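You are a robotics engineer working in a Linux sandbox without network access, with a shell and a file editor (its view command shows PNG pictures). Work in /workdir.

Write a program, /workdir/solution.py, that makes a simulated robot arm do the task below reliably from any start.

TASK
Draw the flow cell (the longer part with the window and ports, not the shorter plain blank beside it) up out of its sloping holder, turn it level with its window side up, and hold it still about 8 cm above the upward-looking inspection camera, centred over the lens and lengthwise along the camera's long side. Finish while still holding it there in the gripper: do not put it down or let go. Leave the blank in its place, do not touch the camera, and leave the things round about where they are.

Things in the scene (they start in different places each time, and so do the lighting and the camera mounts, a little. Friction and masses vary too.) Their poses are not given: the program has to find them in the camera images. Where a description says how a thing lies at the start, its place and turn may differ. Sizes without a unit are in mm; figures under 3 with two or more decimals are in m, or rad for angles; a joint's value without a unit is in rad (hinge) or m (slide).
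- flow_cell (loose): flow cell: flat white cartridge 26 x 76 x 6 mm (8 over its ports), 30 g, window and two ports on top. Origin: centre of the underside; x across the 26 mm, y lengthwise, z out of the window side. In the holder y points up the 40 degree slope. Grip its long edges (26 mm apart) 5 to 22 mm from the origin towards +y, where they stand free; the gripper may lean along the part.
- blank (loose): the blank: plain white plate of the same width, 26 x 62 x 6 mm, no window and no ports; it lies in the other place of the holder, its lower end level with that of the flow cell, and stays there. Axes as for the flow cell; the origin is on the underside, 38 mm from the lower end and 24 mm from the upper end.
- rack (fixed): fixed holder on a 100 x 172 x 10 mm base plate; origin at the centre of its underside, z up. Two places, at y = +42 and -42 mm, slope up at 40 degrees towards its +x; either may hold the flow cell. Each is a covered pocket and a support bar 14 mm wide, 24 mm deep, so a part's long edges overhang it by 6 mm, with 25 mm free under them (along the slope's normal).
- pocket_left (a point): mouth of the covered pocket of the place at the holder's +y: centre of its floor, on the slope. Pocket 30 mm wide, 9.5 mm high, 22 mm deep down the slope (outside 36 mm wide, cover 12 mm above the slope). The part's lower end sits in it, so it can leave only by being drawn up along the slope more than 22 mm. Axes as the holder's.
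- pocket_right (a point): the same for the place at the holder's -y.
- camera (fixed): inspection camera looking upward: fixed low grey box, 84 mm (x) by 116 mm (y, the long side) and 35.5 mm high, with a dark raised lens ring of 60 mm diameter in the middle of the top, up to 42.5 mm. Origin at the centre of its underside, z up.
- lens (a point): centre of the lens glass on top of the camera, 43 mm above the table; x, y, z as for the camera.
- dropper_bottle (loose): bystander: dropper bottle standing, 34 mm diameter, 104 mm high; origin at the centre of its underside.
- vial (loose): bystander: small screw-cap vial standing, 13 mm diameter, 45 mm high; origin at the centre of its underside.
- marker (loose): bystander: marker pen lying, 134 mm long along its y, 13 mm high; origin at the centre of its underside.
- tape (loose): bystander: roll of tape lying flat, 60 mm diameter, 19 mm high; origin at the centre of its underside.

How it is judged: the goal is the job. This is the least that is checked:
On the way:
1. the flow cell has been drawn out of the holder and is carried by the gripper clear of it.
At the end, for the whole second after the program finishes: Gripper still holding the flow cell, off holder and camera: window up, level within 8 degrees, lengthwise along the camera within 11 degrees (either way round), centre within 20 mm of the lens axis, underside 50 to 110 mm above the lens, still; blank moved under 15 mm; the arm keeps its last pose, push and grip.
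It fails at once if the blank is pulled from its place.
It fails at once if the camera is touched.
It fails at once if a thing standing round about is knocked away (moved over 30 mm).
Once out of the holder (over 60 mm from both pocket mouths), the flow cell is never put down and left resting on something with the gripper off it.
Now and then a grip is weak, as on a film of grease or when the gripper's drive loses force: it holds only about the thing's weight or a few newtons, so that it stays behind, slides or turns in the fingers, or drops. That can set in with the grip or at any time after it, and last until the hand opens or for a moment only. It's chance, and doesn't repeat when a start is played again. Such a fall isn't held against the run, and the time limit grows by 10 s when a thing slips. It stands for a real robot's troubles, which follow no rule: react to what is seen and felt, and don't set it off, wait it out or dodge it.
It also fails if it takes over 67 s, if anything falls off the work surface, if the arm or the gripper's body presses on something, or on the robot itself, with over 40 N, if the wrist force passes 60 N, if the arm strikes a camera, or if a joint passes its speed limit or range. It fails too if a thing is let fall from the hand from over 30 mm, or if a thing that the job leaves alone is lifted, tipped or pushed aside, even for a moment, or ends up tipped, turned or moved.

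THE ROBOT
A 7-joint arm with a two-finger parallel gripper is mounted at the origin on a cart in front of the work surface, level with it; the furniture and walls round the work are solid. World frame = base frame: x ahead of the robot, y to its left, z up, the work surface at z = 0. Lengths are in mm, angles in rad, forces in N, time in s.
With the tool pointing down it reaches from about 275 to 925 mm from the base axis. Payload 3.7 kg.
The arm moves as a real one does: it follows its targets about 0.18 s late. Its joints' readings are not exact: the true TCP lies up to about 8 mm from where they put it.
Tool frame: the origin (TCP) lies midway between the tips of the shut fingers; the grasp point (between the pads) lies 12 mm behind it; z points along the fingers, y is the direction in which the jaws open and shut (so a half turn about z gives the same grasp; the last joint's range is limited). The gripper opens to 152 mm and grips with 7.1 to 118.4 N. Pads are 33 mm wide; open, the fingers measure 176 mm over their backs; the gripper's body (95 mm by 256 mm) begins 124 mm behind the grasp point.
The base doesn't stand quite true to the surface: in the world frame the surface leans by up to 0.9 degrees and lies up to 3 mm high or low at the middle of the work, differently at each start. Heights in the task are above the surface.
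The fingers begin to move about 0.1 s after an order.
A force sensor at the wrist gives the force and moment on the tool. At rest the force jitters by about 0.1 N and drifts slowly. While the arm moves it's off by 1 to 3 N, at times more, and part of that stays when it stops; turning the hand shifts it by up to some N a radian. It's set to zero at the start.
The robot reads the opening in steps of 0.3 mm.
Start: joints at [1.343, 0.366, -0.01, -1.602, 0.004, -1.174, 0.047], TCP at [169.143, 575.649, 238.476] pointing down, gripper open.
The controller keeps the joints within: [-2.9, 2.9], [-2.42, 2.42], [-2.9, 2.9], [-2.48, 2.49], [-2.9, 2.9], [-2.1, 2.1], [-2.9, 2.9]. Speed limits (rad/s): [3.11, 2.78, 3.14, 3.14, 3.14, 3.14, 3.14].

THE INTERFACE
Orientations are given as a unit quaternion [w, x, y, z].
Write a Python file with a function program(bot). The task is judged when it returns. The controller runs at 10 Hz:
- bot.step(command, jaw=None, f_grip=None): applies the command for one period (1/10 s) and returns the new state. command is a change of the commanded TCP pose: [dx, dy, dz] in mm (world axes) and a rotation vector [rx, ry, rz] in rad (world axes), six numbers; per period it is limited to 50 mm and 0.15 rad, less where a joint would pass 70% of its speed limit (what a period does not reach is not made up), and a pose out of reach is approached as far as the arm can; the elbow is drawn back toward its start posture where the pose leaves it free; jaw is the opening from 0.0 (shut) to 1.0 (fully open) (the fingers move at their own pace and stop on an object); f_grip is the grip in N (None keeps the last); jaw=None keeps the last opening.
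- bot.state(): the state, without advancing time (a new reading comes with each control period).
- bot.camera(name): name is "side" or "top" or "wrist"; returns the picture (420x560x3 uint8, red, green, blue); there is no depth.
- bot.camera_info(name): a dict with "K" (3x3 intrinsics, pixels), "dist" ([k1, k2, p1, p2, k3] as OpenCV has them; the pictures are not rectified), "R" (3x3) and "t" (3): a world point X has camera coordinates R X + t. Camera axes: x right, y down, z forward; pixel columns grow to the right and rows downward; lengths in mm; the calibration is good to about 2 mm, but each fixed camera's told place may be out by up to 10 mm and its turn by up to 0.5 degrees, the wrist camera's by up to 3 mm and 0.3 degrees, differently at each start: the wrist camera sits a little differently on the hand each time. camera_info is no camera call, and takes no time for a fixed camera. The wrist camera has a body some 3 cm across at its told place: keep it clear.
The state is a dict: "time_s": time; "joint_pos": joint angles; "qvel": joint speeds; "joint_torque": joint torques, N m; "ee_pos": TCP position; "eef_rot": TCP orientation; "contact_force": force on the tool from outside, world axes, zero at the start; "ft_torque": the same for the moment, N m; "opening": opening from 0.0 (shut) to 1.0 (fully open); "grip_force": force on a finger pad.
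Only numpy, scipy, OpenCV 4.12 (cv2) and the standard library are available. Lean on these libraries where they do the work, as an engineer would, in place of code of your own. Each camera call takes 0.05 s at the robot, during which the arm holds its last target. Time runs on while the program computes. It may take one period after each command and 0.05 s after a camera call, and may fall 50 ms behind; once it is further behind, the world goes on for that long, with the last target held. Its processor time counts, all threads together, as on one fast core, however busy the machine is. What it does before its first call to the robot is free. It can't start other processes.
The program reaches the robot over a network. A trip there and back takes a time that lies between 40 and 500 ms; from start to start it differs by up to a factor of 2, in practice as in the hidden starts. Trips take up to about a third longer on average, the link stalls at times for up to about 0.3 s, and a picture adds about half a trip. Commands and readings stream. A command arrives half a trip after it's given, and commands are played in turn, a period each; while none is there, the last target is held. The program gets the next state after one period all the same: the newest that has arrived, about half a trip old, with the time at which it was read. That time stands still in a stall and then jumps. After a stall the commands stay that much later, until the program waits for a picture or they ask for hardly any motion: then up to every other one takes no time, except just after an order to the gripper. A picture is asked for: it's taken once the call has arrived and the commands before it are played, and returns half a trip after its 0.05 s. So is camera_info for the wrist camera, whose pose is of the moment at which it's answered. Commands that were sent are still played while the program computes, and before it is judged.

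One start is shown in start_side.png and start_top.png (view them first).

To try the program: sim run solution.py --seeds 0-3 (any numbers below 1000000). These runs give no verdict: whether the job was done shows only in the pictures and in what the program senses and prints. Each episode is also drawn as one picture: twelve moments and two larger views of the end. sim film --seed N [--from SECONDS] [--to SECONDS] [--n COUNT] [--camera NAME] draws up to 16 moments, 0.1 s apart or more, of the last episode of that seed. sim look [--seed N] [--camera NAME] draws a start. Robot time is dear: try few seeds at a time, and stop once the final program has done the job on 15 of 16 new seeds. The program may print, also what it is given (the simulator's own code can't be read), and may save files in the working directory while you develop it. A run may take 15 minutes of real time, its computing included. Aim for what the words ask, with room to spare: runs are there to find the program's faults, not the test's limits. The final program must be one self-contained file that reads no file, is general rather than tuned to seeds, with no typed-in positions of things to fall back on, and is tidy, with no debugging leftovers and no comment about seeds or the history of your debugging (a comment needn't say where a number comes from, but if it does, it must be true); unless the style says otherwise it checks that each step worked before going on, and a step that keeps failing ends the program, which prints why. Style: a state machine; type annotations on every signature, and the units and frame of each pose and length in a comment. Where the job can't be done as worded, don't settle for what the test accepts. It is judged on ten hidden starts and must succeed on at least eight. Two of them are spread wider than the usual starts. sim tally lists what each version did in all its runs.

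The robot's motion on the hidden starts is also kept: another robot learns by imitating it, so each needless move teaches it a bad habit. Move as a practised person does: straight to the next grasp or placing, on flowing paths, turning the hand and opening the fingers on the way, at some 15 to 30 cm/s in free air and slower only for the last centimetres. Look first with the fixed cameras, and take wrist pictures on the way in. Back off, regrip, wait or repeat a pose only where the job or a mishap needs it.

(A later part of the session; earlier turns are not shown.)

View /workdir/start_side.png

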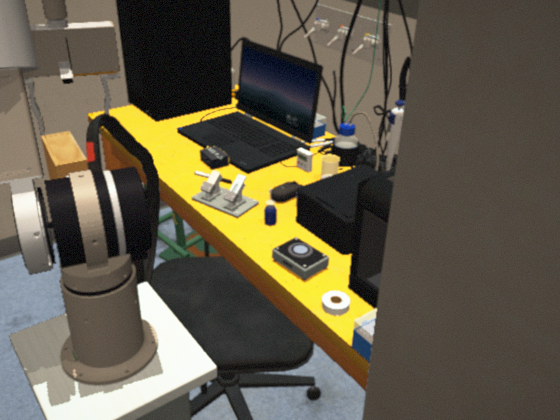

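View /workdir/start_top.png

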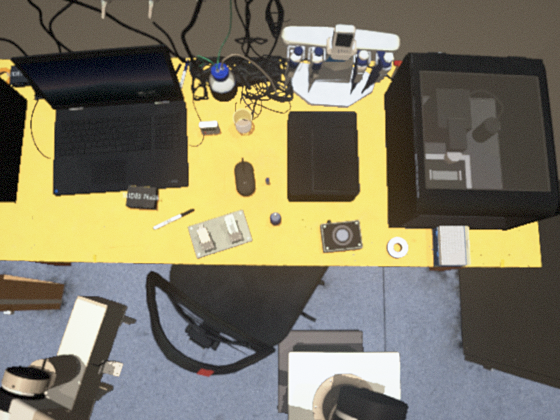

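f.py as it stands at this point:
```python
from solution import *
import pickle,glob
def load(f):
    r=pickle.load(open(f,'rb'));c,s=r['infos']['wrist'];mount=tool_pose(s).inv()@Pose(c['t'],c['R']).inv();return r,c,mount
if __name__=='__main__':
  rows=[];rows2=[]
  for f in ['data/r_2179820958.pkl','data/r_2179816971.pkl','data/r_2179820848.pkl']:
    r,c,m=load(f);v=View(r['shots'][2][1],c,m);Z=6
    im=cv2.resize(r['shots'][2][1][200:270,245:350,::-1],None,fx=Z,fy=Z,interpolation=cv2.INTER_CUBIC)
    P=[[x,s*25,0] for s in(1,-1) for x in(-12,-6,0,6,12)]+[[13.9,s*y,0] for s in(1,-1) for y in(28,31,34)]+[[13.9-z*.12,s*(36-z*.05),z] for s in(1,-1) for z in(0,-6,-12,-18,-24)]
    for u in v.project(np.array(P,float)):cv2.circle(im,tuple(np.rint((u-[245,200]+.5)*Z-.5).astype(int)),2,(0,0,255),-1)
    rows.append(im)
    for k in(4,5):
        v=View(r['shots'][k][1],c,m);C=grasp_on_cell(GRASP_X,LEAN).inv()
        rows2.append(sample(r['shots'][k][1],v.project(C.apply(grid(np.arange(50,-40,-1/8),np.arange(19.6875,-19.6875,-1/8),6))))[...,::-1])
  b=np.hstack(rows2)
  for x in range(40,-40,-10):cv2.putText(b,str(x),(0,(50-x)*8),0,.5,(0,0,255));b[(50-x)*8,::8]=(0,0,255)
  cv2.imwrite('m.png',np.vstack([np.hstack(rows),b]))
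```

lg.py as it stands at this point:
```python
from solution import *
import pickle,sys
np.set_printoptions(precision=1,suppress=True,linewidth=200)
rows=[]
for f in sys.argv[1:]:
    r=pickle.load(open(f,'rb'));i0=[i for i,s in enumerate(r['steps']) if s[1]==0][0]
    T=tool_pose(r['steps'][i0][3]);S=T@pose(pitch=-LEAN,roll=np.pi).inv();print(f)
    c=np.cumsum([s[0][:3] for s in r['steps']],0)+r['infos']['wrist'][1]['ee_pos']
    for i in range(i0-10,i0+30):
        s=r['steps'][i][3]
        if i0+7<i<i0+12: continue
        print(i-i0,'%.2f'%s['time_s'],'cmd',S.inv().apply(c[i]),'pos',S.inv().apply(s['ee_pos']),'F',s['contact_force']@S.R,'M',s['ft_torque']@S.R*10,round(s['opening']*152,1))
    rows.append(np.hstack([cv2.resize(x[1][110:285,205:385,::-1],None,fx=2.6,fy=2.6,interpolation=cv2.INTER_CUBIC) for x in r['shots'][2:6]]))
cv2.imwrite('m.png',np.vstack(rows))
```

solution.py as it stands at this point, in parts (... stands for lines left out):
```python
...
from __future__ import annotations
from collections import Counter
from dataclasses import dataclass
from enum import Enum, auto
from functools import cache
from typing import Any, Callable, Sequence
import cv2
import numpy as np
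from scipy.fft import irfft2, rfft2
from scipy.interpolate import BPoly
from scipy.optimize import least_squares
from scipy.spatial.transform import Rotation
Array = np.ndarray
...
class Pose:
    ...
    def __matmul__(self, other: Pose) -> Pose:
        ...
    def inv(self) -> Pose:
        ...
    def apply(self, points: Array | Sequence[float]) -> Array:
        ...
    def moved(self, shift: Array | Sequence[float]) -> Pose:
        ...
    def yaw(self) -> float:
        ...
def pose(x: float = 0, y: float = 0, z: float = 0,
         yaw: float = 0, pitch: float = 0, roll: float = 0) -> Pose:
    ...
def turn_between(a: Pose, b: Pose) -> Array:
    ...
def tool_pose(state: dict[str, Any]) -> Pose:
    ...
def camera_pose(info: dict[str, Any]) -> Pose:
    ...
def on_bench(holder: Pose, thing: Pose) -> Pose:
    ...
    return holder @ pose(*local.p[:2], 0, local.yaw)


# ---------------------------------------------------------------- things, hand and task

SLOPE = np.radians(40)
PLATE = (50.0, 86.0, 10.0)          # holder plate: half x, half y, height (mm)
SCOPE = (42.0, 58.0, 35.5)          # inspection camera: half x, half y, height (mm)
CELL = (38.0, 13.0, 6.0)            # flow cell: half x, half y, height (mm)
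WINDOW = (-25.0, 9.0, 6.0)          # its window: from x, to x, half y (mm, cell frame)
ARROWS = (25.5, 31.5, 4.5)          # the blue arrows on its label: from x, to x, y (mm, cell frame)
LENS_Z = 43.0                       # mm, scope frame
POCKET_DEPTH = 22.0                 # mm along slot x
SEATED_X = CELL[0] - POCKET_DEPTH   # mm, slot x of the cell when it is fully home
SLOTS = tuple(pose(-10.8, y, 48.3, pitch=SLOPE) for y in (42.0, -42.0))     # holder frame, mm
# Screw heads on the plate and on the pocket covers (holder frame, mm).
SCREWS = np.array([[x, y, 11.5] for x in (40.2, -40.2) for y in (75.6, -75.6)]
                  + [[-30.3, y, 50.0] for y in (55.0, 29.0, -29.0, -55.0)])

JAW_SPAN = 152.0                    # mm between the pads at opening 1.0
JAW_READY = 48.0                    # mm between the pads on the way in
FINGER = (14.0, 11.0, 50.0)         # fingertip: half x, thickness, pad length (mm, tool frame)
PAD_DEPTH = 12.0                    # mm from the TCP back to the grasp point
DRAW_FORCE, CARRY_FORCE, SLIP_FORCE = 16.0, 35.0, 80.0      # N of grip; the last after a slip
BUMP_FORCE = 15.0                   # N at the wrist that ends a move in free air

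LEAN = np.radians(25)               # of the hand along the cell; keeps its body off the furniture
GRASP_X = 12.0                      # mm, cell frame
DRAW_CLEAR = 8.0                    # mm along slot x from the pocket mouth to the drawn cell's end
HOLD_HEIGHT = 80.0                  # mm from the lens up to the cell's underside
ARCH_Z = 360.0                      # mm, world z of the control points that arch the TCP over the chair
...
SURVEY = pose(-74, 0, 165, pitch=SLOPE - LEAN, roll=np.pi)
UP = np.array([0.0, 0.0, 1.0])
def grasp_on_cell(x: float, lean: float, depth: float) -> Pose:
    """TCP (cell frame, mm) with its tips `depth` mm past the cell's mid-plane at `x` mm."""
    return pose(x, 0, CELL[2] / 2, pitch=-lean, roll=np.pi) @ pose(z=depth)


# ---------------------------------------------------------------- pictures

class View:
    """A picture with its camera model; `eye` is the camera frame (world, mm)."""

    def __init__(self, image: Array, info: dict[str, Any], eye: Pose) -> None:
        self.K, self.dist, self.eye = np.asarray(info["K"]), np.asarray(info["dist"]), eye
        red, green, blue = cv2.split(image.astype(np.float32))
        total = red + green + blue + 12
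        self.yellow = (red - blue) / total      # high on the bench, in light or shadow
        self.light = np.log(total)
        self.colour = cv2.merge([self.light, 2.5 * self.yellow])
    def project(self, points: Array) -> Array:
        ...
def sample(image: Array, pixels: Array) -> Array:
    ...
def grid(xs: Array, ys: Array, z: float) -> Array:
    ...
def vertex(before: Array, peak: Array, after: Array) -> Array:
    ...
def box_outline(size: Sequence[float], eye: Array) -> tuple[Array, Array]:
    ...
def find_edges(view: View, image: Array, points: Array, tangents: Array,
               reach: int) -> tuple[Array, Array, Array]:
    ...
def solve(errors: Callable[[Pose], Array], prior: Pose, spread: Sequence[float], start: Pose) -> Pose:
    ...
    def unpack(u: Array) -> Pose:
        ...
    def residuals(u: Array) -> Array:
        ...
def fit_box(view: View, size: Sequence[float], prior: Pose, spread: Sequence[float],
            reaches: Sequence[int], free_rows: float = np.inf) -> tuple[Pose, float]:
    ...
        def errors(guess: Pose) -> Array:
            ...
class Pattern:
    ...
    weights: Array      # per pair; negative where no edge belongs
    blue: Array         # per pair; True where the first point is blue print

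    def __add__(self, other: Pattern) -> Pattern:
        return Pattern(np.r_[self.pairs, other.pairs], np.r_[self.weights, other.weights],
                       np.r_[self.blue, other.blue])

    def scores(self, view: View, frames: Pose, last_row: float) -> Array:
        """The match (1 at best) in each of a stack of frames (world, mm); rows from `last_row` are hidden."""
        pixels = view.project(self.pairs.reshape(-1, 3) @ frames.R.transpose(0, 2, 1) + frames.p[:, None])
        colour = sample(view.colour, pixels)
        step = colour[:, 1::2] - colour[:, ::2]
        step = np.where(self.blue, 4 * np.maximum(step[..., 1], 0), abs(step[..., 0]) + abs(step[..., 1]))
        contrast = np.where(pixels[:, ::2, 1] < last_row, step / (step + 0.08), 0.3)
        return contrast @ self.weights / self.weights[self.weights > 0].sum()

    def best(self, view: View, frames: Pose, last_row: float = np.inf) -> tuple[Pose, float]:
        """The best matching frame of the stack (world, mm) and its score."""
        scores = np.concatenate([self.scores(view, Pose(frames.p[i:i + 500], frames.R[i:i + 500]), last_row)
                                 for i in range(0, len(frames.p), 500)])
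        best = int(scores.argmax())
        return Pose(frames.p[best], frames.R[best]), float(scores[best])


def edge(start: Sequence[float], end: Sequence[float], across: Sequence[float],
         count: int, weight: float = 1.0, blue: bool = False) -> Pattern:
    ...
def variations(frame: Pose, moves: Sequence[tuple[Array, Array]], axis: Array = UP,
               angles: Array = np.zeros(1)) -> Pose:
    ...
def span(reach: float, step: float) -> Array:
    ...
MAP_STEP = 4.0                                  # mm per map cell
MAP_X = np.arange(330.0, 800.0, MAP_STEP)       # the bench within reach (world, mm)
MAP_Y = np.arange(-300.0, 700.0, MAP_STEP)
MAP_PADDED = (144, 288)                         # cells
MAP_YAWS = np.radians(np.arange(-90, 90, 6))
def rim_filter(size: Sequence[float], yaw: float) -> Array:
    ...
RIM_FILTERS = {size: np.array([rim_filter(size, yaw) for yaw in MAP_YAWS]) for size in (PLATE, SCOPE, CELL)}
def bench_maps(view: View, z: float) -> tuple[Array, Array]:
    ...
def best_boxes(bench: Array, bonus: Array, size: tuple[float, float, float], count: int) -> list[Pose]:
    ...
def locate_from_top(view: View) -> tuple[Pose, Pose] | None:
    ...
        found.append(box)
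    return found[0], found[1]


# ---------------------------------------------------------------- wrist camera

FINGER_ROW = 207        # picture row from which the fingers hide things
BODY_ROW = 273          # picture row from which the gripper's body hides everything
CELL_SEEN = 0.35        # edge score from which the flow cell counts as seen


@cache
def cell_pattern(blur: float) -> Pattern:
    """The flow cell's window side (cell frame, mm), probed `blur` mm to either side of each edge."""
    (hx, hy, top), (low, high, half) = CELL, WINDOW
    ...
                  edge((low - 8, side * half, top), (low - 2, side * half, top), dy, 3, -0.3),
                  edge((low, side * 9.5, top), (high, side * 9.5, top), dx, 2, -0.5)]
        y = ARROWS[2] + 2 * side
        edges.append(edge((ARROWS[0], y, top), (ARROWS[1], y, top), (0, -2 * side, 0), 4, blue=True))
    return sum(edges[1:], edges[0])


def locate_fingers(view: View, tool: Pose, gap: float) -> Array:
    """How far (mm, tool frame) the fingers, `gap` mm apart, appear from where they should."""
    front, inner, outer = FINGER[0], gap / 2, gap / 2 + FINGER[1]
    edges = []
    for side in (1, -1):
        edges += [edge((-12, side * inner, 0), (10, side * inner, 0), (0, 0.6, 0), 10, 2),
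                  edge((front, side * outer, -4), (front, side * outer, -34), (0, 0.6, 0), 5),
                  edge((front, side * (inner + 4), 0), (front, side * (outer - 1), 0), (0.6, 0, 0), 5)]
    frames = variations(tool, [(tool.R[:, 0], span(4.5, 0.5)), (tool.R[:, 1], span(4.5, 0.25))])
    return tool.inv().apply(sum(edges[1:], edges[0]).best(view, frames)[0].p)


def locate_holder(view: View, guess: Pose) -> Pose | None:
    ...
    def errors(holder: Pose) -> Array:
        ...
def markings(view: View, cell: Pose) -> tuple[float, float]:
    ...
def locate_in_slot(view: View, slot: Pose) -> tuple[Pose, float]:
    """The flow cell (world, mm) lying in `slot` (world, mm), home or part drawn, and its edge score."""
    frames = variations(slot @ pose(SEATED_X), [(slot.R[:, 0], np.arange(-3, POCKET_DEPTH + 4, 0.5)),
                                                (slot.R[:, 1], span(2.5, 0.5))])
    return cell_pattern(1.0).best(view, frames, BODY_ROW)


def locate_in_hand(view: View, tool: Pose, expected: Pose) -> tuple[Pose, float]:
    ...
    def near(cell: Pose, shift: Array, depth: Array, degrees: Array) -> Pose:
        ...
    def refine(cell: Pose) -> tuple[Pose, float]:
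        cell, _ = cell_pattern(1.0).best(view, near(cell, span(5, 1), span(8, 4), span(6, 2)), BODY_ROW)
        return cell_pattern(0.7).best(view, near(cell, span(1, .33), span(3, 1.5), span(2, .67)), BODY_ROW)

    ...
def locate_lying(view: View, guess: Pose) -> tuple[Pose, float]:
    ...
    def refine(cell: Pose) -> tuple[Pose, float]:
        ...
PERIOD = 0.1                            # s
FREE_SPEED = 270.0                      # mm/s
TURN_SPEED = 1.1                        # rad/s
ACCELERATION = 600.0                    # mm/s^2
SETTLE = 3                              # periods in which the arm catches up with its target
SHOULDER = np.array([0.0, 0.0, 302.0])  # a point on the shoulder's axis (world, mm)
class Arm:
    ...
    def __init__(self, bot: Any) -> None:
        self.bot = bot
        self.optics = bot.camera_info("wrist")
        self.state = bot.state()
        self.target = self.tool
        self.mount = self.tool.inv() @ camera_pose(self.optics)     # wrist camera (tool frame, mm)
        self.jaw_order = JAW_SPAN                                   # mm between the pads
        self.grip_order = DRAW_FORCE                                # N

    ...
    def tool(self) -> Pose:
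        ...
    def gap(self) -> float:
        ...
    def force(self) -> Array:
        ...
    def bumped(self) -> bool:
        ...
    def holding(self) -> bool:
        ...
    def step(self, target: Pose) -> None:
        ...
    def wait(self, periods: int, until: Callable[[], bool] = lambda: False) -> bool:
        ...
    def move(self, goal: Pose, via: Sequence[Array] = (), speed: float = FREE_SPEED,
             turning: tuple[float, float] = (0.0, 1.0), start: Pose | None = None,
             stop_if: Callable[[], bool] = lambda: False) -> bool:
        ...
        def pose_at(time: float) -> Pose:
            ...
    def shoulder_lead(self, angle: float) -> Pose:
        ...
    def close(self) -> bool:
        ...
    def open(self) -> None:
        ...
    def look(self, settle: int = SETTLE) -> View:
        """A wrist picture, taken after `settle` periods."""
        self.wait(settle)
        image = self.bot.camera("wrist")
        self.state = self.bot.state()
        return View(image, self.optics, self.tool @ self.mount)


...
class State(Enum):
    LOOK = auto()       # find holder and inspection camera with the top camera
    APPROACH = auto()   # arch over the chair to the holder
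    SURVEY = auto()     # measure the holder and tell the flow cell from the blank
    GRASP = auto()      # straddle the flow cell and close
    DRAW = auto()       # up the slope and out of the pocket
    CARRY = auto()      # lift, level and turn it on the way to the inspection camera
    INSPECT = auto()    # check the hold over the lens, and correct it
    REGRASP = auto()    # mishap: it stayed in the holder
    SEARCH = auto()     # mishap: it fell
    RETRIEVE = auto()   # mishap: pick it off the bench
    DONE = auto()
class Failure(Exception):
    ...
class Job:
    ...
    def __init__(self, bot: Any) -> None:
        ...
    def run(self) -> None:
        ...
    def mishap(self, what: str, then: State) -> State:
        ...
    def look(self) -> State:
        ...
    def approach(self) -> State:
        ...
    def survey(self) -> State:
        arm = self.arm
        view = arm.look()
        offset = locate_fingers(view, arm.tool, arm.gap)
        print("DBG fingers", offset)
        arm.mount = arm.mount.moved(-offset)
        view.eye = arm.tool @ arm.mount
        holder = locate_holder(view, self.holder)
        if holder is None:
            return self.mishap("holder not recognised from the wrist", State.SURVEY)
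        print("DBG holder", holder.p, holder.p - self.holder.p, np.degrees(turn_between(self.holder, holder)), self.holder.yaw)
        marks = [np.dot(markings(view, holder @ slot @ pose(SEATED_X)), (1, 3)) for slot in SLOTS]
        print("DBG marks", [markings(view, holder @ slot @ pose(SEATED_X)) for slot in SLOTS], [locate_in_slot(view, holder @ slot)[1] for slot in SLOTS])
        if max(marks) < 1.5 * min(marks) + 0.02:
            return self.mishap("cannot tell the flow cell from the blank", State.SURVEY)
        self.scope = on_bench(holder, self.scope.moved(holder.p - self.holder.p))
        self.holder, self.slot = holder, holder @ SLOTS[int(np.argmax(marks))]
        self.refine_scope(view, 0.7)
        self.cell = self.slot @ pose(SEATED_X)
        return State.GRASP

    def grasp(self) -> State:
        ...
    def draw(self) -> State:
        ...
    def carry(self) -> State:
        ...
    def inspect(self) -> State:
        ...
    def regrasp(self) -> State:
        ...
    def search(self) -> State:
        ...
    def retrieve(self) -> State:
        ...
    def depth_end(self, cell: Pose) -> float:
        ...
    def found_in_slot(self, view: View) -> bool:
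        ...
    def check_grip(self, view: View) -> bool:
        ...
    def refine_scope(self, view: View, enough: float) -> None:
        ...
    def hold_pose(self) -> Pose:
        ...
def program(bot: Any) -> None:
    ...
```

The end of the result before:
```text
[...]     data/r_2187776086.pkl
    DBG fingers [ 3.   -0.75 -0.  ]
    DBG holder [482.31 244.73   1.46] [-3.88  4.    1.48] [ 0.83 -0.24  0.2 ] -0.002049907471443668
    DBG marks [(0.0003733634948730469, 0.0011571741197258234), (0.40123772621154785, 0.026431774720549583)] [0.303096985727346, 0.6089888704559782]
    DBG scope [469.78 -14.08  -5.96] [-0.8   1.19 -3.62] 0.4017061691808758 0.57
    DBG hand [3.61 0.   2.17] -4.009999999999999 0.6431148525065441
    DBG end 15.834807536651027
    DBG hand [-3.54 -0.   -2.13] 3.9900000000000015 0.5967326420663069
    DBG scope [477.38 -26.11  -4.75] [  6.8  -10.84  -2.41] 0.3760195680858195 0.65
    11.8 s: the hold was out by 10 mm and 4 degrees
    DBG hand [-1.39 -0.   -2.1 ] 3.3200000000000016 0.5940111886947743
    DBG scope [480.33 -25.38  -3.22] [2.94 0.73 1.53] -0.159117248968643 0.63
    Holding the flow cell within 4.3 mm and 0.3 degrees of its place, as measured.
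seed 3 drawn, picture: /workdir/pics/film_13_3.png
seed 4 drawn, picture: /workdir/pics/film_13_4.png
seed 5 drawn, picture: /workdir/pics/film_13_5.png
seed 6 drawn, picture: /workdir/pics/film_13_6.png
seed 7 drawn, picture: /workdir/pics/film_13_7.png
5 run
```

```bash
cd /workdir; sed -i 's/range(i0-10,i0+30)/range(i0+2,i0+21)/; /if i0+7<i/d; s/r\[.shots.\]\[2:6\]/[r["shots"][k] for k in (1,2,-2,-1)]/; s/fx=2.6,fy=2.6/fx=2.2,fy=2.2/' lg.py; python3 lg.py $(grep -o 'data/r_.*pkl' log1.txt)
```

View /workdir/m.png

```text
data/r_2187419439.pkl
2 5.84 cmd [-3.1  1.4 -6.2] pos [-2.8  1.3 -5.5] F [-0.3 -0.6 -0.2] M [-0.3  5.8  0.3] 48.0
3 5.94 cmd [-3.1  1.4 -6.2] pos [-2.8  1.7 -5.8] F [-0.2 -0.  -0.6] M [-0.5  5.7  0.2] 47.7
4 6.03 cmd [-3.1  1.4 -6.2] pos [-2.8  1.9 -5.9] F [-0.1 -0.4 -0.2] M [-0.4  5.7  0.3] 35.8
5 6.15 cmd [-3.1  1.4 -6.2] pos [-2.8  1.3 -5.9] F [ 7.  -5.8 12. ] M [-15.    2.1   8.9] 25.8
6 6.23 cmd [ 3.   2.8 -3.8] pos [-2.8  1.3 -5.9] F [ 6.8 -5.8 12. ] M [-14.4   2.7   8.5] 25.8
7 6.33 cmd [ 9.3  2.8 -3.8] pos [-2.8  1.3 -5.9] F [ 6.8 -5.8 11.9] M [-14.5   2.6   8.7] 25.8
8 6.43 cmd [15.6  2.8 -3.8] pos [-2.8  1.3 -5.9] F [ 6.9 -5.7 12. ] M [-14.4   2.6   8.7] 25.8
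9 6.53 cmd [22.   2.7 -3.9] pos [-2.8  1.4 -5.9] F [ 6.8 -5.7 12.3] M [-14.5   2.8   8.3] 25.8
10 6.63 cmd [27.5  2.7 -3.9] pos [-2.7  1.2 -6. ] F [ 5.6  1.3 23.3] M [ 1.6 18.5 -0. ] 25.8
11 6.73 cmd [30.2  2.7 -3.9] pos [-2.6  0.9 -6.2] F [-1.9  3.  10.8] M [ 5.3 21.5 -2.5] 25.8
12 6.83 cmd [30.2  2.7 -3.9] pos [ 0.1 -1.2 -6.1] F [-4.3  0.4 11.8] M [ 1.3 26.9 -0.5] 25.8
13 7.41 cmd [30.2  2.7 -3.9] pos [18.1 -2.  -6.1] F [-4.2 -0.1 13.6] M [ 0.1 32.9  0.1] 25.8
14 7.50 cmd [30.2  2.7 -3.9] pos [18.2 -2.  -6.1] F [-4.1 -0.2 13.4] M [-0.  32.1  0.1] 25.8
15 7.59 cmd [30.2  2.7 -3.9] pos [18.2 -2.  -6.1] F [-4.3 -0.5 13.4] M [-0.1 32.3  0.1] 25.8
16 7.69 cmd [30.2  2.7 -3.9] pos [18.6 -1.9 -6.3] F [ 1.1  0.6 -1.4] M [ 1.   3.  -0.3] 27.4
17 7.79 cmd [30.2  2.7 -3.9] pos [20.7 -0.9 -6.5] F [-1.2 -1.   0.1] M [-0.4  6.3  0.3] 43.1
18 7.91 cmd [27.5  2.6 -4.1] pos [25.4  1.5 -5.7] F [-0.2 -0.2  0.5] M [-0.2  5.6  0.2] 47.5
19 7.98 cmd [20.3  2.2 -4.7] pos [27.8  2.7 -5. ] F [-0.2 -0.3  0.5] M [-0.4  5.7  0.2] 48.0
20 8.08 cmd [11.6  1.8 -5.5] pos [29.3  3.  -4.1] F [-0.  -0.3 -0.2] M [-0.5  5.9  0.3] 48.0
data/r_2187414462.pkl
2 5.80 cmd [ -4.2  -0.3 -11.9] pos [ -2.7   0.4 -10.7] F [ 0.2  0.1 -0.4] M [-0.1  5.7  0.1] 48.0
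3 5.89 cmd [ -4.2  -0.3 -11.9] pos [ -2.5   0.6 -11.7] F [-0.4  0.1 -0.4] M [-0.2  5.7  0.2] 48.0
4 5.99 cmd [ -4.2  -0.3 -11.9] pos [ -2.1   0.7 -12. ] F [-0.  -0.1 -0.1] M [-0.4  5.7  0.2] 41.8
5 6.08 cmd [ -4.2  -0.3 -11.9] pos [ -1.6   0.3 -12.2] F [  8.9 -18.9   0.6] M [-38.5   3.6  24.2] 26.0
6 6.19 cmd [ 2.7  0.2 -9.6] pos [ -1.7  -0.2 -12.3] F [ 2.4 -1.5 11.3] M [-4.8 13.1  3.4] 25.8
7 6.28 cmd [ 9.   0.2 -9.6] pos [ -1.7  -0.3 -12.3] F [ 0.2 -7.6 -0. ] M [-19.8   5.8  13.2] 25.8
8 6.40 cmd [15.3  0.2 -9.6] pos [ -1.7  -0.  -12.5] F [ 0.7 -4.1  0. ] M [-9.8  4.6  5.9] 26.3
9 6.49 cmd [21.7  0.2 -9.6] pos [ -1.7   0.5 -12.6] F [ 0.6 -4.  -0.2] M [-10.4   4.8   6.2] 26.8
10 6.58 cmd [27.2  0.2 -9.6] pos [ -1.7   0.6 -12.6] F [-0.5 -3.3 -0. ] M [-9.   6.4  5.6] 26.8
11 6.64 cmd [29.9  0.2 -9.5] pos [ -1.6   0.4 -12.7] F [-0.2 -3.3 -0.1] M [-8.6  6.4  5.3] 26.6
12 6.76 cmd [29.9  0.2 -9.5] pos [ -0.9  -0.3 -11.6] F [-2.4 -2.5 -0.8] M [-7.8  8.   4.9] 26.0
13 7.45 cmd [32.7  0.2 -6.2] pos [30.3  1.  -9.4] F [-0.2  0.2 -0.3] M [-0.2  6.   0.2] 25.8
14 7.53 cmd [39.1  0.1  1.6] pos [30.5  0.9 -9.3] F [ 0.1  0.1 -0.4] M [-0.2  5.9  0.2] 25.8
15 7.63 cmd [48.5 -1.1 14.4] pos [30.5  0.8 -9.3] F [-0.3  0.3 -0.5] M [-0.2  5.9  0.2] 25.8
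16 7.72 cmd [55.  -6.3 29.2] pos [30.6  0.8 -9.3] F [-0.1  0.4 -0.5] M [-0.3  5.9  0.2] 25.2
17 7.79 cmd [ 55.5 -14.8  41.3] pos [30.6  0.8 -9.1] F [-0. -0. -1.] M [-0.3  6.   0.2] 25.2
18 7.95 cmd [ 52.6 -24.6  51.2] pos [33.6  0.6 -4.7] F [-0.7  1.8 -1.7] M [-0.1  6.1  0.1] 25.2
19 8.05 cmd [ 47.9 -35.4  60.1] pos [39.6  0.5  3.1] F [-0.3 -0.3 -1. ] M [-0.1  6.   0.1] 25.2
20 8.14 cmd [ 41.9 -46.8  68.6] pos [46.8 -1.8 14.1] F [-0.8 -0.4  0.6] M [ 0.2  6.  -0.1] 25.2
data/r_2187419369.pkl
2 6.65 cmd [-13.6  -0.  -29.6] pos [ -8.9   3.2 -22.6] F [ 1.   0.7 -0.8] M [-0.6  5.1  0.3] 48.0
3 6.72 cmd [-13.6  -0.  -29.6] pos [-11.2   2.3 -25.6] F [ 0.4 -0.6  0.1] M [-0.6  5.2  0.3] 48.0
4 6.84 cmd [-13.6  -0.  -29.6] pos [-13.6   1.3 -28.3] F [ 0.1 -0.5 -1. ] M [-0.6  5.3  0.3] 48.0
5 6.93 cmd [-13.6  -0.  -29.6] pos [-14.3   1.1 -28.7] F [ 0.2 -0.1 -0.6] M [-0.5  5.1  0.2] 47.7
6 7.03 cmd [-13.6  -0.  -29.6] pos [-14.8   0.9 -29. ] F [-0.2 -0.1 -0.5] M [-0.6  5.6  0.3] 32.3
7 7.15 cmd [-13.6  -0.  -29.6] pos [-14.7   0.8 -29.1] F [ 2.9 -1.9 12.9] M [-5.6 13.7  2.4] 25.8
8 7.22 cmd [ -7.6   1.6 -26.6] pos [-14.7   0.8 -29.2] F [ 5.3 -3.7 19.1] M [-9.3 16.   4.1] 25.8
9 7.33 cmd [ -1.4   1.6 -26.7] pos [-14.7   0.8 -29.2] F [ 8.1 -5.3 27.8] M [-14.2  18.6   6.5] 25.8
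10 7.43 cmd [  5.    1.6 -26.7] pos [-14.8   0.9 -29.3] F [ 9.5 -5.8 30.1] M [-15.5  19.3   7.3] 25.8
11 7.54 cmd [ 11.3   1.6 -26.7] pos [-14.8   0.9 -29.5] F [ 8.7 -4.9 25.5] M [-13.9  15.9   7.1] 25.8
12 7.64 cmd [ 16.8   1.6 -26.7] pos [-14.8   0.9 -29.6] F [10.  -4.9 29.8] M [-13.6  17.4   6.6] 25.8
13 7.72 cmd [ 19.5   1.6 -26.7] pos [-14.8   0.9 -29.7] F [ 9.4 -5.4 30.1] M [-14.6  18.3   7. ] 25.8
14 7.85 cmd [ 19.5   1.6 -26.7] pos [-14.7   0.9 -29.9] F [-2.4 -2.7 16.7] M [-6.1 30.8  3.1] 25.8
15 8.68 cmd [ 19.5   1.6 -26.7] pos [  8.4  -2.3 -30.1] F [-2.8  0.2 11.5] M [-0.2 27.9 -0. ] 25.8
16 8.78 cmd [ 19.5   1.6 -26.7] pos [  8.4  -2.3 -30.1] F [-2.5  0.1 11.9] M [-0.2 27.7  0. ] 25.8
17 8.89 cmd [ 19.5   1.6 -26.7] pos [  8.4  -2.3 -30.1] F [-2.6  0.  11.8] M [-0.3 27.6 -0. ] 25.8
18 8.98 cmd [ 19.5   1.6 -26.7] pos [  8.4  -2.3 -30.1] F [-2.7  0.1 11.7] M [-0.3 27.7  0. ] 25.8
19 9.07 cmd [ 19.5   1.6 -26.7] pos [  8.4  -2.3 -30.1] F [-2.7  0.  11.7] M [-0.3 27.6 -0. ] 25.8
20 9.15 cmd [ 19.5   1.6 -26.7] pos [  8.6  -2.4 -30.3] F [0.1 1.1 0.4] M [ 1.   5.6 -0.5] 26.6
data/r_2187418504.pkl
2 6.16 cmd [ -5.1   0.2 -11.9] pos [ -1.9   1.2 -10.4] F [-0.  -0.1 -0.4] M [-0.3  5.5  0.4] 48.0
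3 6.26 cmd [ -5.1   0.2 -11.9] pos [ -2.    1.6 -11.8] F [0.4 0.1 0.2] M [-0.4  5.6  0.4] 48.0
4 6.30 cmd [ -5.1   0.2 -11.9] pos [ -1.9   1.7 -12. ] F [ 0.1 -0.1  0. ] M [-0.3  5.7  0.3] 48.0
5 6.43 cmd [ -5.1   0.2 -11.9] pos [ -1.6   1.9 -12.2] F [ 0.2 -0.4  0.1] M [-0.9  5.6  0.6] 30.6
6 6.54 cmd [ -5.1   0.2 -11.9] pos [ -1.3   0.6 -12.3] F [ 10.8 -10.6  15.2] M [-26.4  -3.2  15.7] 26.0
7 6.61 cmd [ 1.4  1.1 -9.7] pos [ -1.3   0.6 -12.4] F [11.  -9.9 15.9] M [-25.   -2.   14.9] 26.0
8 6.76 cmd [ 7.6  1.1 -9.7] pos [ -1.3   0.6 -12.3] F [10.8 -9.9 15.8] M [-24.8  -2.3  14.8] 26.0
9 6.85 cmd [14.   1.1 -9.7] pos [ -1.2   0.6 -12.4] F [11.1 -9.8 16. ] M [-24.8  -2.5  14.8] 26.0
10 6.96 cmd [20.3  1.1 -9.7] pos [ -1.3   0.5 -12.4] F [11.2 -9.8 15.9] M [-24.7  -2.7  14.8] 26.0
11 7.03 cmd [25.9  1.1 -9.7] pos [ -1.3   0.6 -12.4] F [11.  -9.6 16. ] M [-24.3  -2.5  14.6] 26.0
12 7.15 cmd [28.6  1.1 -9.7] pos [ -1.3  -0.  -12.5] F [ 6.2 -0.6 17.8] M [-2.1 13.1  2.1] 25.8
13 7.26 cmd [28.6  1.1 -9.7] pos [ -0.8  -0.4 -12.4] F [-1.4 -0.4  0.1] M [-0.5  7.2  0.5] 25.8
14 7.92 cmd [31.2  1.1 -6.5] pos [28.6  2.1 -9.4] F [ 0.1 -0.4 -0.5] M [-0.4  5.9  0.4] 25.8
15 7.99 cmd [37.3  1.   0.7] pos [28.8  2.  -9.4] F [-0.1 -0.  -0.2] M [-0.4  6.   0.4] 25.8
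16 8.13 cmd [46.5 -0.6 12.4] pos [29.   1.9 -9.3] F [-0.1 -0.3 -0.1] M [-0.5  5.9  0.4] 25.8
17 8.23 cmd [54.3 -7.3 24.1] pos [29.1  1.8 -9.3] F [-0.2 -0.4 -0.4] M [-0.5  5.9  0.4] 25.2
18 8.32 cmd [ 58.  -17.9  32.5] pos [29.4  1.6 -8.7] F [-0.2 -0.3 -0.3] M [-0.5  6.1  0.4] 25.2
19 8.43 cmd [ 59.3 -30.2  38.5] pos [31.3  1.5 -6.3] F [-0.2  0.2 -1.1] M [-0.4  6.   0.4] 25.2
20 8.53 cmd [ 59.3 -43.4  43.3] pos [34.8  1.3 -1.7] F [-0.9  0.2 -0.7] M [-0.4  6.3  0.4] 25.2
data/r_2187776086.pkl
2 6.22 cmd [ -5.6   0.9 -12.5] pos [ -5.    0.6 -10.5] F [-0.6  0.1 -0.2] M [-0.4  5.6  0.4] 48.0
3 6.31 cmd [ -5.6   0.9 -12.5] pos [ -5.4   1.  -11.7] F [-0.2 -0.4  0.2] M [-0.5  5.5  0.4] 48.0
4 6.40 cmd [ -5.6   0.9 -12.5] pos [ -5.4   1.4 -12.1] F [-0.1 -0.2  0.1] M [-0.4  5.6  0.4] 48.0
5 6.50 cmd [ -5.6   0.9 -12.5] pos [ -5.4   1.6 -12.1] F [ 0.1 -0.5  0.2] M [-0.6  5.5  0.4] 34.2
6 6.62 cmd [ -5.6   0.9 -12.5] pos [ -5.3   1.1 -12.1] F [  8.5 -17.1   3.9] M [-41.7 -10.6  23.5] 26.0
7 6.71 cmd [  0.5   2.1 -10.7] pos [ -5.3   1.  -12.1] F [  8.3 -16.3   3.7] M [-40.7  -9.9  22.5] 25.8
8 6.80 cmd [  6.7   2.1 -10.7] pos [ -5.3   1.  -12.1] F [  8.2 -16.3   4.3] M [-40.2  -9.6  22. ] 25.8
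9 6.88 cmd [ 13.1   2.1 -10.7] pos [ -5.3   1.  -12.1] F [  7.7 -13.7   1.8] M [-33.  -11.   18.5] 25.8
10 6.99 cmd [ 19.4   2.1 -10.7] pos [ -5.3   0.9 -12.1] F [  7.5 -11.7  -0.1] M [-28.1 -12.9  15.7] 25.8
11 7.10 cmd [ 24.9   2.1 -10.7] pos [ -5.3   0.8 -12.1] F [ 7.9 -9.9 -0.5] M [-24.7 -14.3  13.7] 25.8
12 7.16 cmd [ 27.6   2.1 -10.7] pos [ -5.3   0.9 -12.1] F [  8.8 -10.2  -0.6] M [-25.3 -16.7  13.9] 25.8
13 7.28 cmd [ 27.6   2.1 -10.7] pos [ -5.2   0.6 -12.1] F [ 0.2 -0.1 -0.2] M [-0.8  5.3  0.5] 25.8
14 8.01 cmd [30.4  2.2 -7.4] pos [ 27.8   2.4 -10.3] F [-0.3 -0.5  0.2] M [-0.6  5.8  0.5] 25.8
15 8.10 cmd [36.8  2.2  0.2] pos [ 27.8   2.6 -10.3] F [-0.4 -0.1 -0.3] M [-0.6  6.   0.4] 25.8
16 8.17 cmd [46.6  1.1 12.2] pos [ 27.9   2.6 -10.3] F [-0.7 -0.2 -0.2] M [-0.6  6.   0.4] 25.8
17 8.31 cmd [54.4 -2.8 22.8] pos [ 28.    2.7 -10.2] F [-0.6 -0.6 -0.4] M [-0.7  6.1  0.5] 25.2
18 8.39 cmd [58.6 -8.4 29.8] pos [28.3  2.6 -9.7] F [-1.2 -0.1 -0.8] M [-0.6  6.1  0.5] 25.2
19 8.49 cmd [ 60.9 -14.8  34.8] pos [29.9  2.6 -7. ] F [-1.   0.1 -1. ] M [-0.7  6.2  0.5] 25.2
20 8.60 cmd [ 62.2 -21.6  38.7] pos [35.3  2.9  0. ] F [-0.4  0.2 -0.2] M [-0.7  6.2  0.5] 25.2
```

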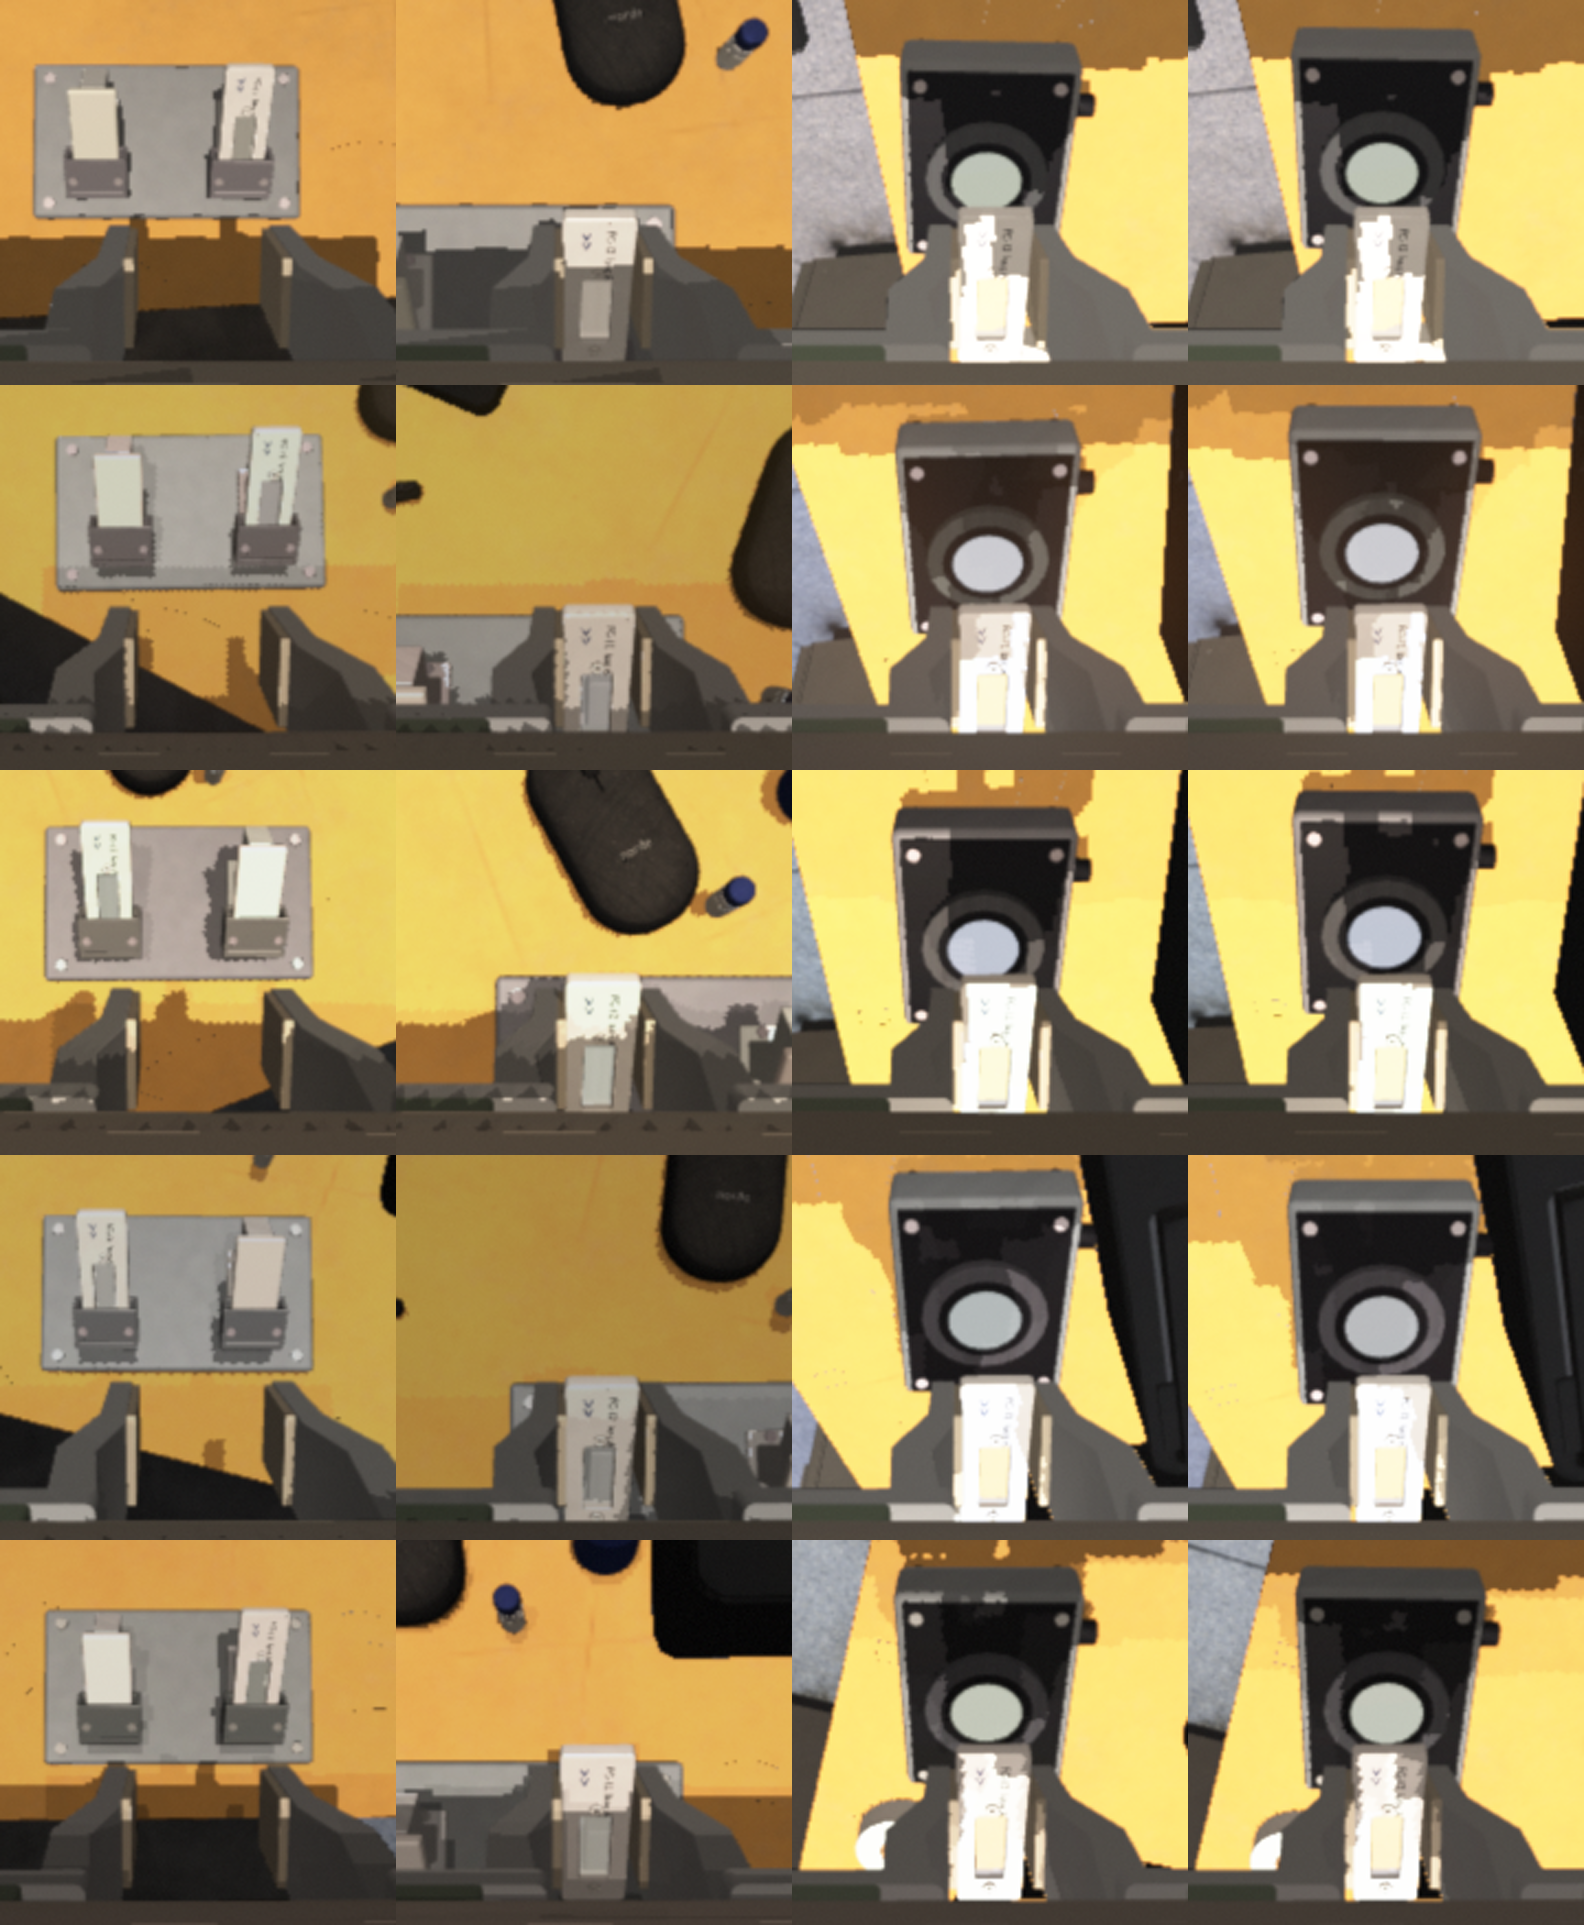

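```bash
cd /workdir; sed -i 's/FINGER = (14.0/FINGER = (16.0/' solution.py; cat > t2.py <<'E'
from f import *
import sys
np.set_printoptions(precision=1,suppress=True)
A=[];B=[]
for f in sys.argv[1:]:
    r,c,m=load(f);I=pose()
    o=locate_fingers(View(r['shots'][1][1],c,m),I,48);m=m.moved(-o)
    for k in(2,-1):
        v=View(r['shots'][k][1],c,m);C=grasp_on_cell(12,LEAN,12).inv()
        x,s=locate_in_hand(v,I,C);print('  ',(C.inv()@x).p,np.degrees(turn_between(C,x)[1]).round(1),round(s,2))
        im=cv2.resize(r['shots'][k][1][198:280,279:314,::-1],None,fx=5.4,fy=10,interpolation=cv2.INTER_CUBIC)
        for u in v.project(x.apply(cell_pattern(1).pairs.mean(1)[cell_pattern(1).weights>0])):cv2.circle(im,tuple(np.rint((u-[279,198]+.5)*[5.4,10]-.5).astype(int)),1,(0,0,255),-1)
        A.append(im)
    top=r['infos']['top'][0];h,sc=locate_from_top(View(r['shots'][0][1],top,camera_pose(top)))
    v=View(r['shots'][-1][1],c,tool_pose(r['shots'][-1][2])@m)
    sc2,_=fit_box(v,SCOPE,sc,(15,15,10,.002,.002,.1),(20,8,2),FINGER_ROW);print(sc.p,sc2.p)
    im=cv2.resize(r['shots'][-1][1][105:225,235:340,::-1],None,fx=3.6,fy=3.6,interpolation=cv2.INTER_CUBIC)
    t=np.arange(0,6.3,.3)
    P=np.r_[box_outline(SCOPE,sc2.inv().apply(v.eye.p))[0],np.c_[18*np.cos(t),18*np.sin(t),43+0*t],[[a*33,b*48,36] for a in(1,-1) for b in(1,-1)]]
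    for u in v.project(sc2.apply(P)):cv2.circle(im,tuple(np.rint((u-[235,105]+.5)*3.6-.5).astype(int)),1,(0,0,255),-1)
    B.append(im)
cv2.imwrite('m.png',np.vstack([np.hstack(A),np.hstack(B)]))
E
python3 t2.py $(grep -o 'data/r_.*pkl' log1.txt)
```

View /workdir/m.png

```text
   [ 2.7  0.  -0.4] 2.7 0.67
   [7.3 0.  4.2] 2.0 0.58
[460.5   8.7  -0. ] [461.4   9.1  -9.2]
   [2.9 0.  4.8] 5.3 0.65
   [0.1 0.  3.2] 1.3 0.58
[482.9  83.4  -0. ] [495.5  70.9  -1.5]
   [ 1.9  0.  -0.3] 2.7 0.6
   [ 0.7 -0.  -0.6] 0.0 0.6
[490.1  49.4  -0. ] [494.7  42.1  -8.3]
   [2.6 0.  3. ] 5.3 0.68
   [-1.3  0.   1.1] 0.7 0.66
[532.5  19.2  -0. ] [532.2  18.4   0.7]
   [4.9 0.  1. ] 3.3 0.64
   [ 2.  -0.  -1.8] -2.7 0.6
[474.4 -19.3  -0. ] [479.5 -23.8  -3.5]
```

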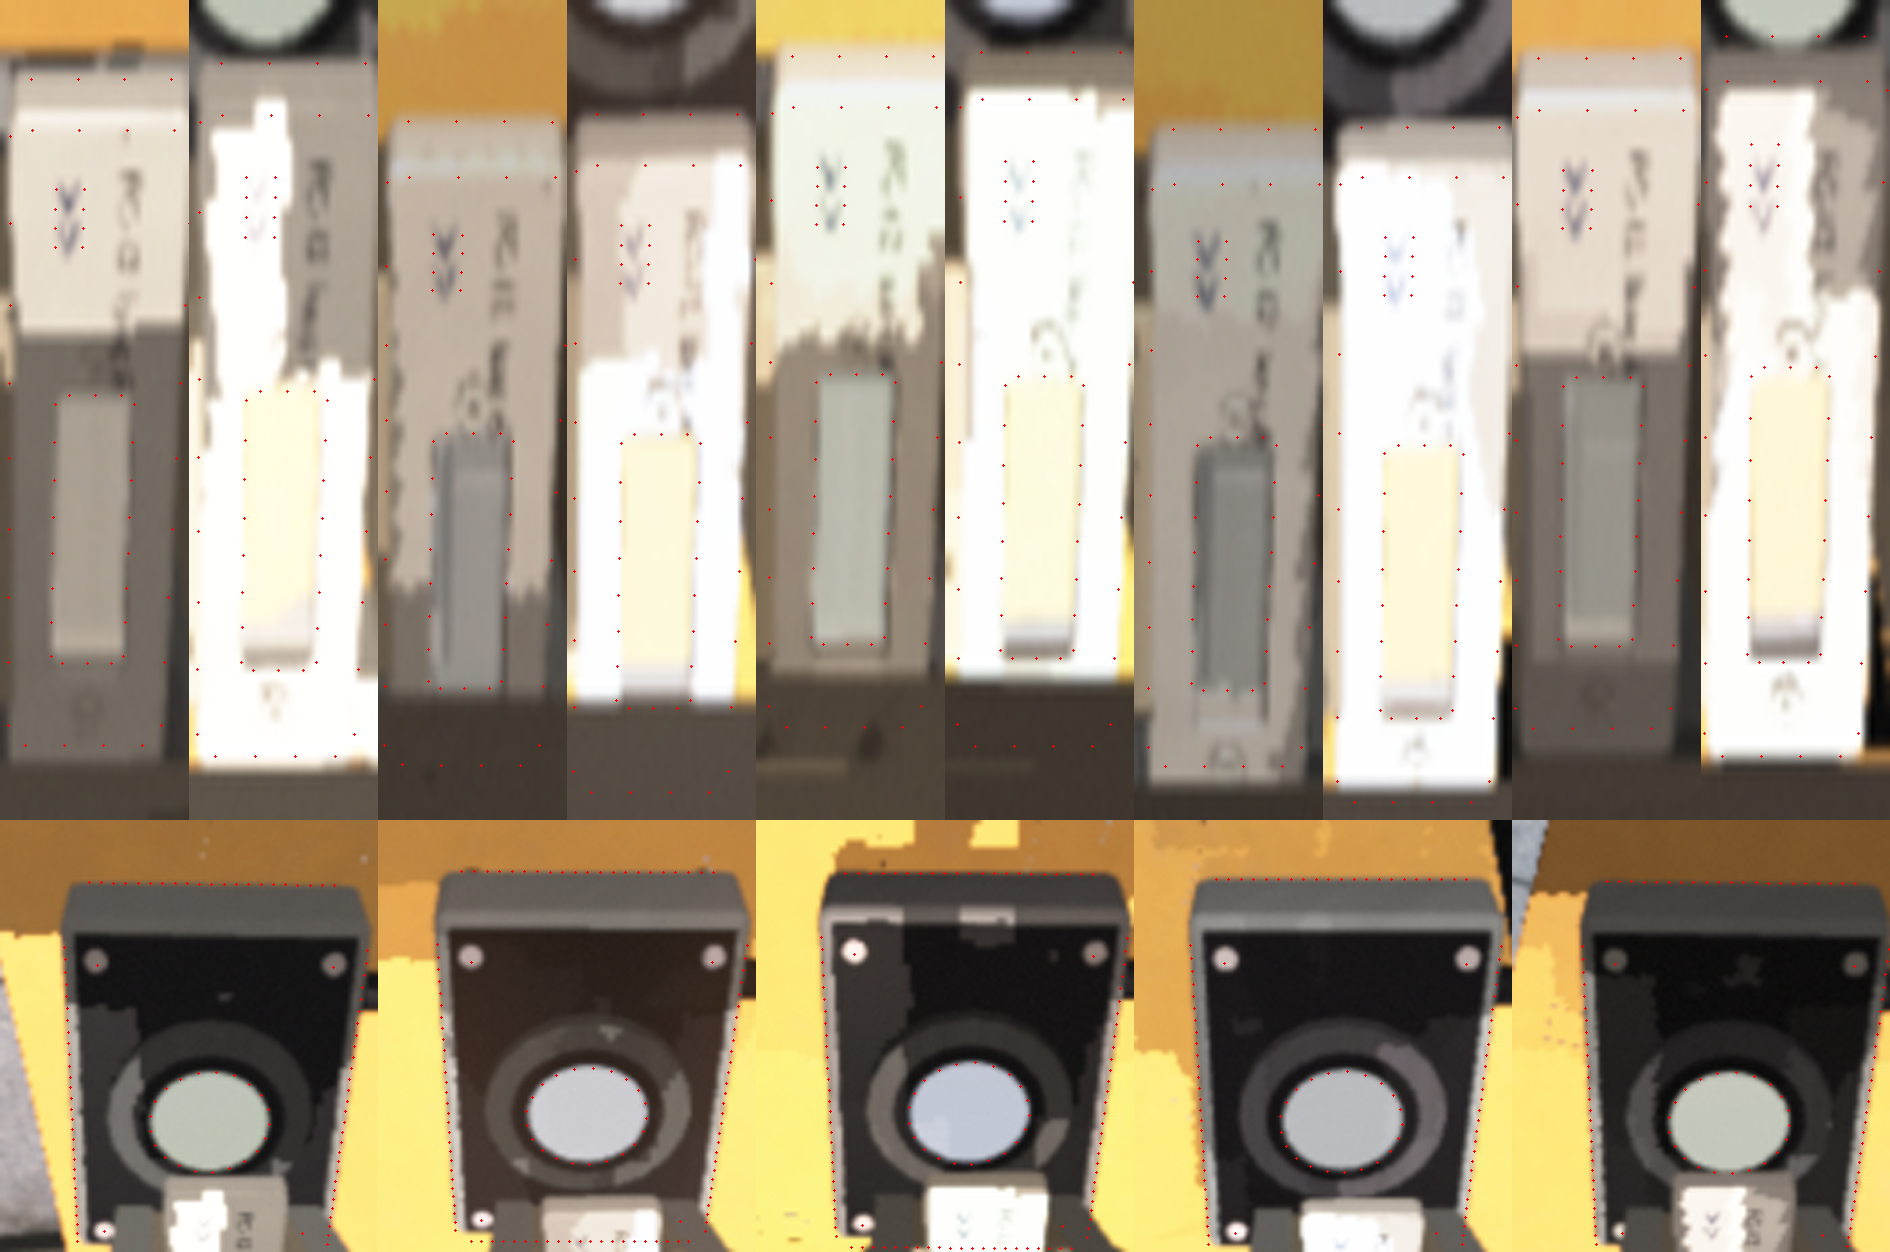

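```bash
cd /workdir; python3 - <<'E'
s=open('solution.py').read()
def rep(a,b,n=1):
    global s
    assert s.count(a)>=1,a
    s=s.replace(a,b)
rep('''    """A picture with its camera model; `eye` is the camera frame (world, mm)."""

    def __init__(self, image: Array, info: dict[str, Any], eye: Pose) -> None:
''','''    """A picture with its camera model: `eye` is the camera frame (world, mm), rows from `hidden` on are blocked."""

    def __init__(self, image: Array, info: dict[str, Any], eye: Pose, hidden: float = np.inf) -> None:
        self.hidden = hidden
''')
rep('''frames: Pose, last_row: float) -> Array:
        """The match (1 at best) in each of a stack of frames (world, mm); rows from `last_row` are hidden."""''','''frames: Pose, faint: float) -> Array:
        """The match (1 at best) in each of a stack of frames (world, mm); a colour step of `faint` counts half."""''')
rep("< last_row, step / (step + 0.08), 0.3)","< view.hidden, step / (step + faint), 0.03 / (0.03 + faint))")
rep("frames: Pose, last_row: float = np.inf)","frames: Pose, faint: float = 0.08)")
rep("frames.R[i:i + 500]), last_row)","frames.R[i:i + 500]), faint)")
rep(", BODY_ROW)",")")
rep("BODY_ROW = 273          # picture row from which the gripper's body hides everything\n","")
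rep('''def locate_fingers(''','''def body_row(view: View) -> int:
    """The picture row from which the gripper's body hides everything."""
    flanks = np.r_[10:90, 480:550]
    step = abs(view.colour[258:294, flanks] - view.colour[255:291, flanks]).sum(2)
    return 255 + int(np.minimum(step, 0.3).mean(1).argmax()) - 1


def locate_fingers(''')
rep('''        cell, _ = cell_pattern(1.0).best(view, near(cell, span(5, 1), span(8, 4), span(6, 2)))
        return cell_pattern(0.7).best(view, near(cell, span(1, .33), span(3, 1.5), span(2, .67)))
''','''        cell, score = cell_pattern(1.0).best(view, near(cell, span(5, 1), span(8, 4), span(6, 2)))
        return cell_pattern(0.6).best(view, near(cell, span(1.2, .4), span(4.5, 1.5), span(3, .75)), 0.25)[0], score
''')
rep("        self.jaw_order = JAW_SPAN  ","        self.body_row = np.inf\n        self.jaw_order = JAW_SPAN  ")
rep("self.tool @ self.mount)","self.tool @ self.mount, self.body_row)")
rep("        view.eye = arm.tool @ arm.mount\n","        view.eye = arm.tool @ arm.mount\n        arm.body_row = body_row(view)\n")
rep("SCOPE = (42.0, 58.0, 35.5)          # inspection camera: half x, half y, height (mm)","SCOPE = (42.0, 58.0, 33.5)          # inspection camera: half x, half y, height to its chamfer (mm)")
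open('solution.py','w').write(s)
E
cat > t3.py <<'E'
from f import *
import sys
np.set_printoptions(precision=1,suppress=True)
for f in sorted(glob.glob('data/r_*')):
    r,c,m=load(f);I=pose();old=f<'data/r_218'
    v=View(r['shots'][1][1],c,m);o=locate_fingers(v,I,r['shots'][1][2]['opening']*152);m=m.moved(-o);b=body_row(v);print(f[-9:],o,b,end=' ')
    for k in((4,5) if old else (2,-1)):
        v=View(r['shots'][k][1],c,m,b);C=grasp_on_cell(13 if old else 12,LEAN,12).inv()
        x,s=locate_in_hand(v,I,C);print('  ',(C.inv()@x).p[::2],np.degrees(turn_between(C,x)[1]).round(1),round(s,2),end='')
    print()
E
python3 t3.py
```

```text
16971.pkl [-1.  -2.2  0. ] 273    [4.7 5.2] 4.0 0.54   [5.2 6.7] 1.5 0.57
20848.pkl [-1.5  0.5  0. ] 275    [-1.8 -5.1] 2.7 0.68   [ 1.6 -2.1] 4.5 0.74
20958.pkl [-1.5  0.8  0. ] 275    [-2.  -2.9] 3.5 0.69   [-1.3 -0.9] 0.5 0.69
14462.pkl [ 1.  -0.2  0. ] 264    [0.6 2.8] 3.8 0.62   [2.9 2.7] 6.8 0.56
18504.pkl [-0.5  1.   0. ] 273    [2.7 3. ] 5.3 0.69   [-1.2  1.1] 0.0 0.68
19369.pkl [2.5 0.8 0. ] 262    [ 2.5 -0.2] 2.5 0.63   [4.1 1.7] 2.5 0.61
19439.pkl [0. 0. 0.] 270    [ 2.9 -0.6] 3.2 0.69   [6.3 3.2] 1.7 0.56
76086.pkl [ 1.  -0.8  0. ] 270    [4.9 1. ] 3.2 0.67   [5.2 1.4] 0.2 0.58
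```

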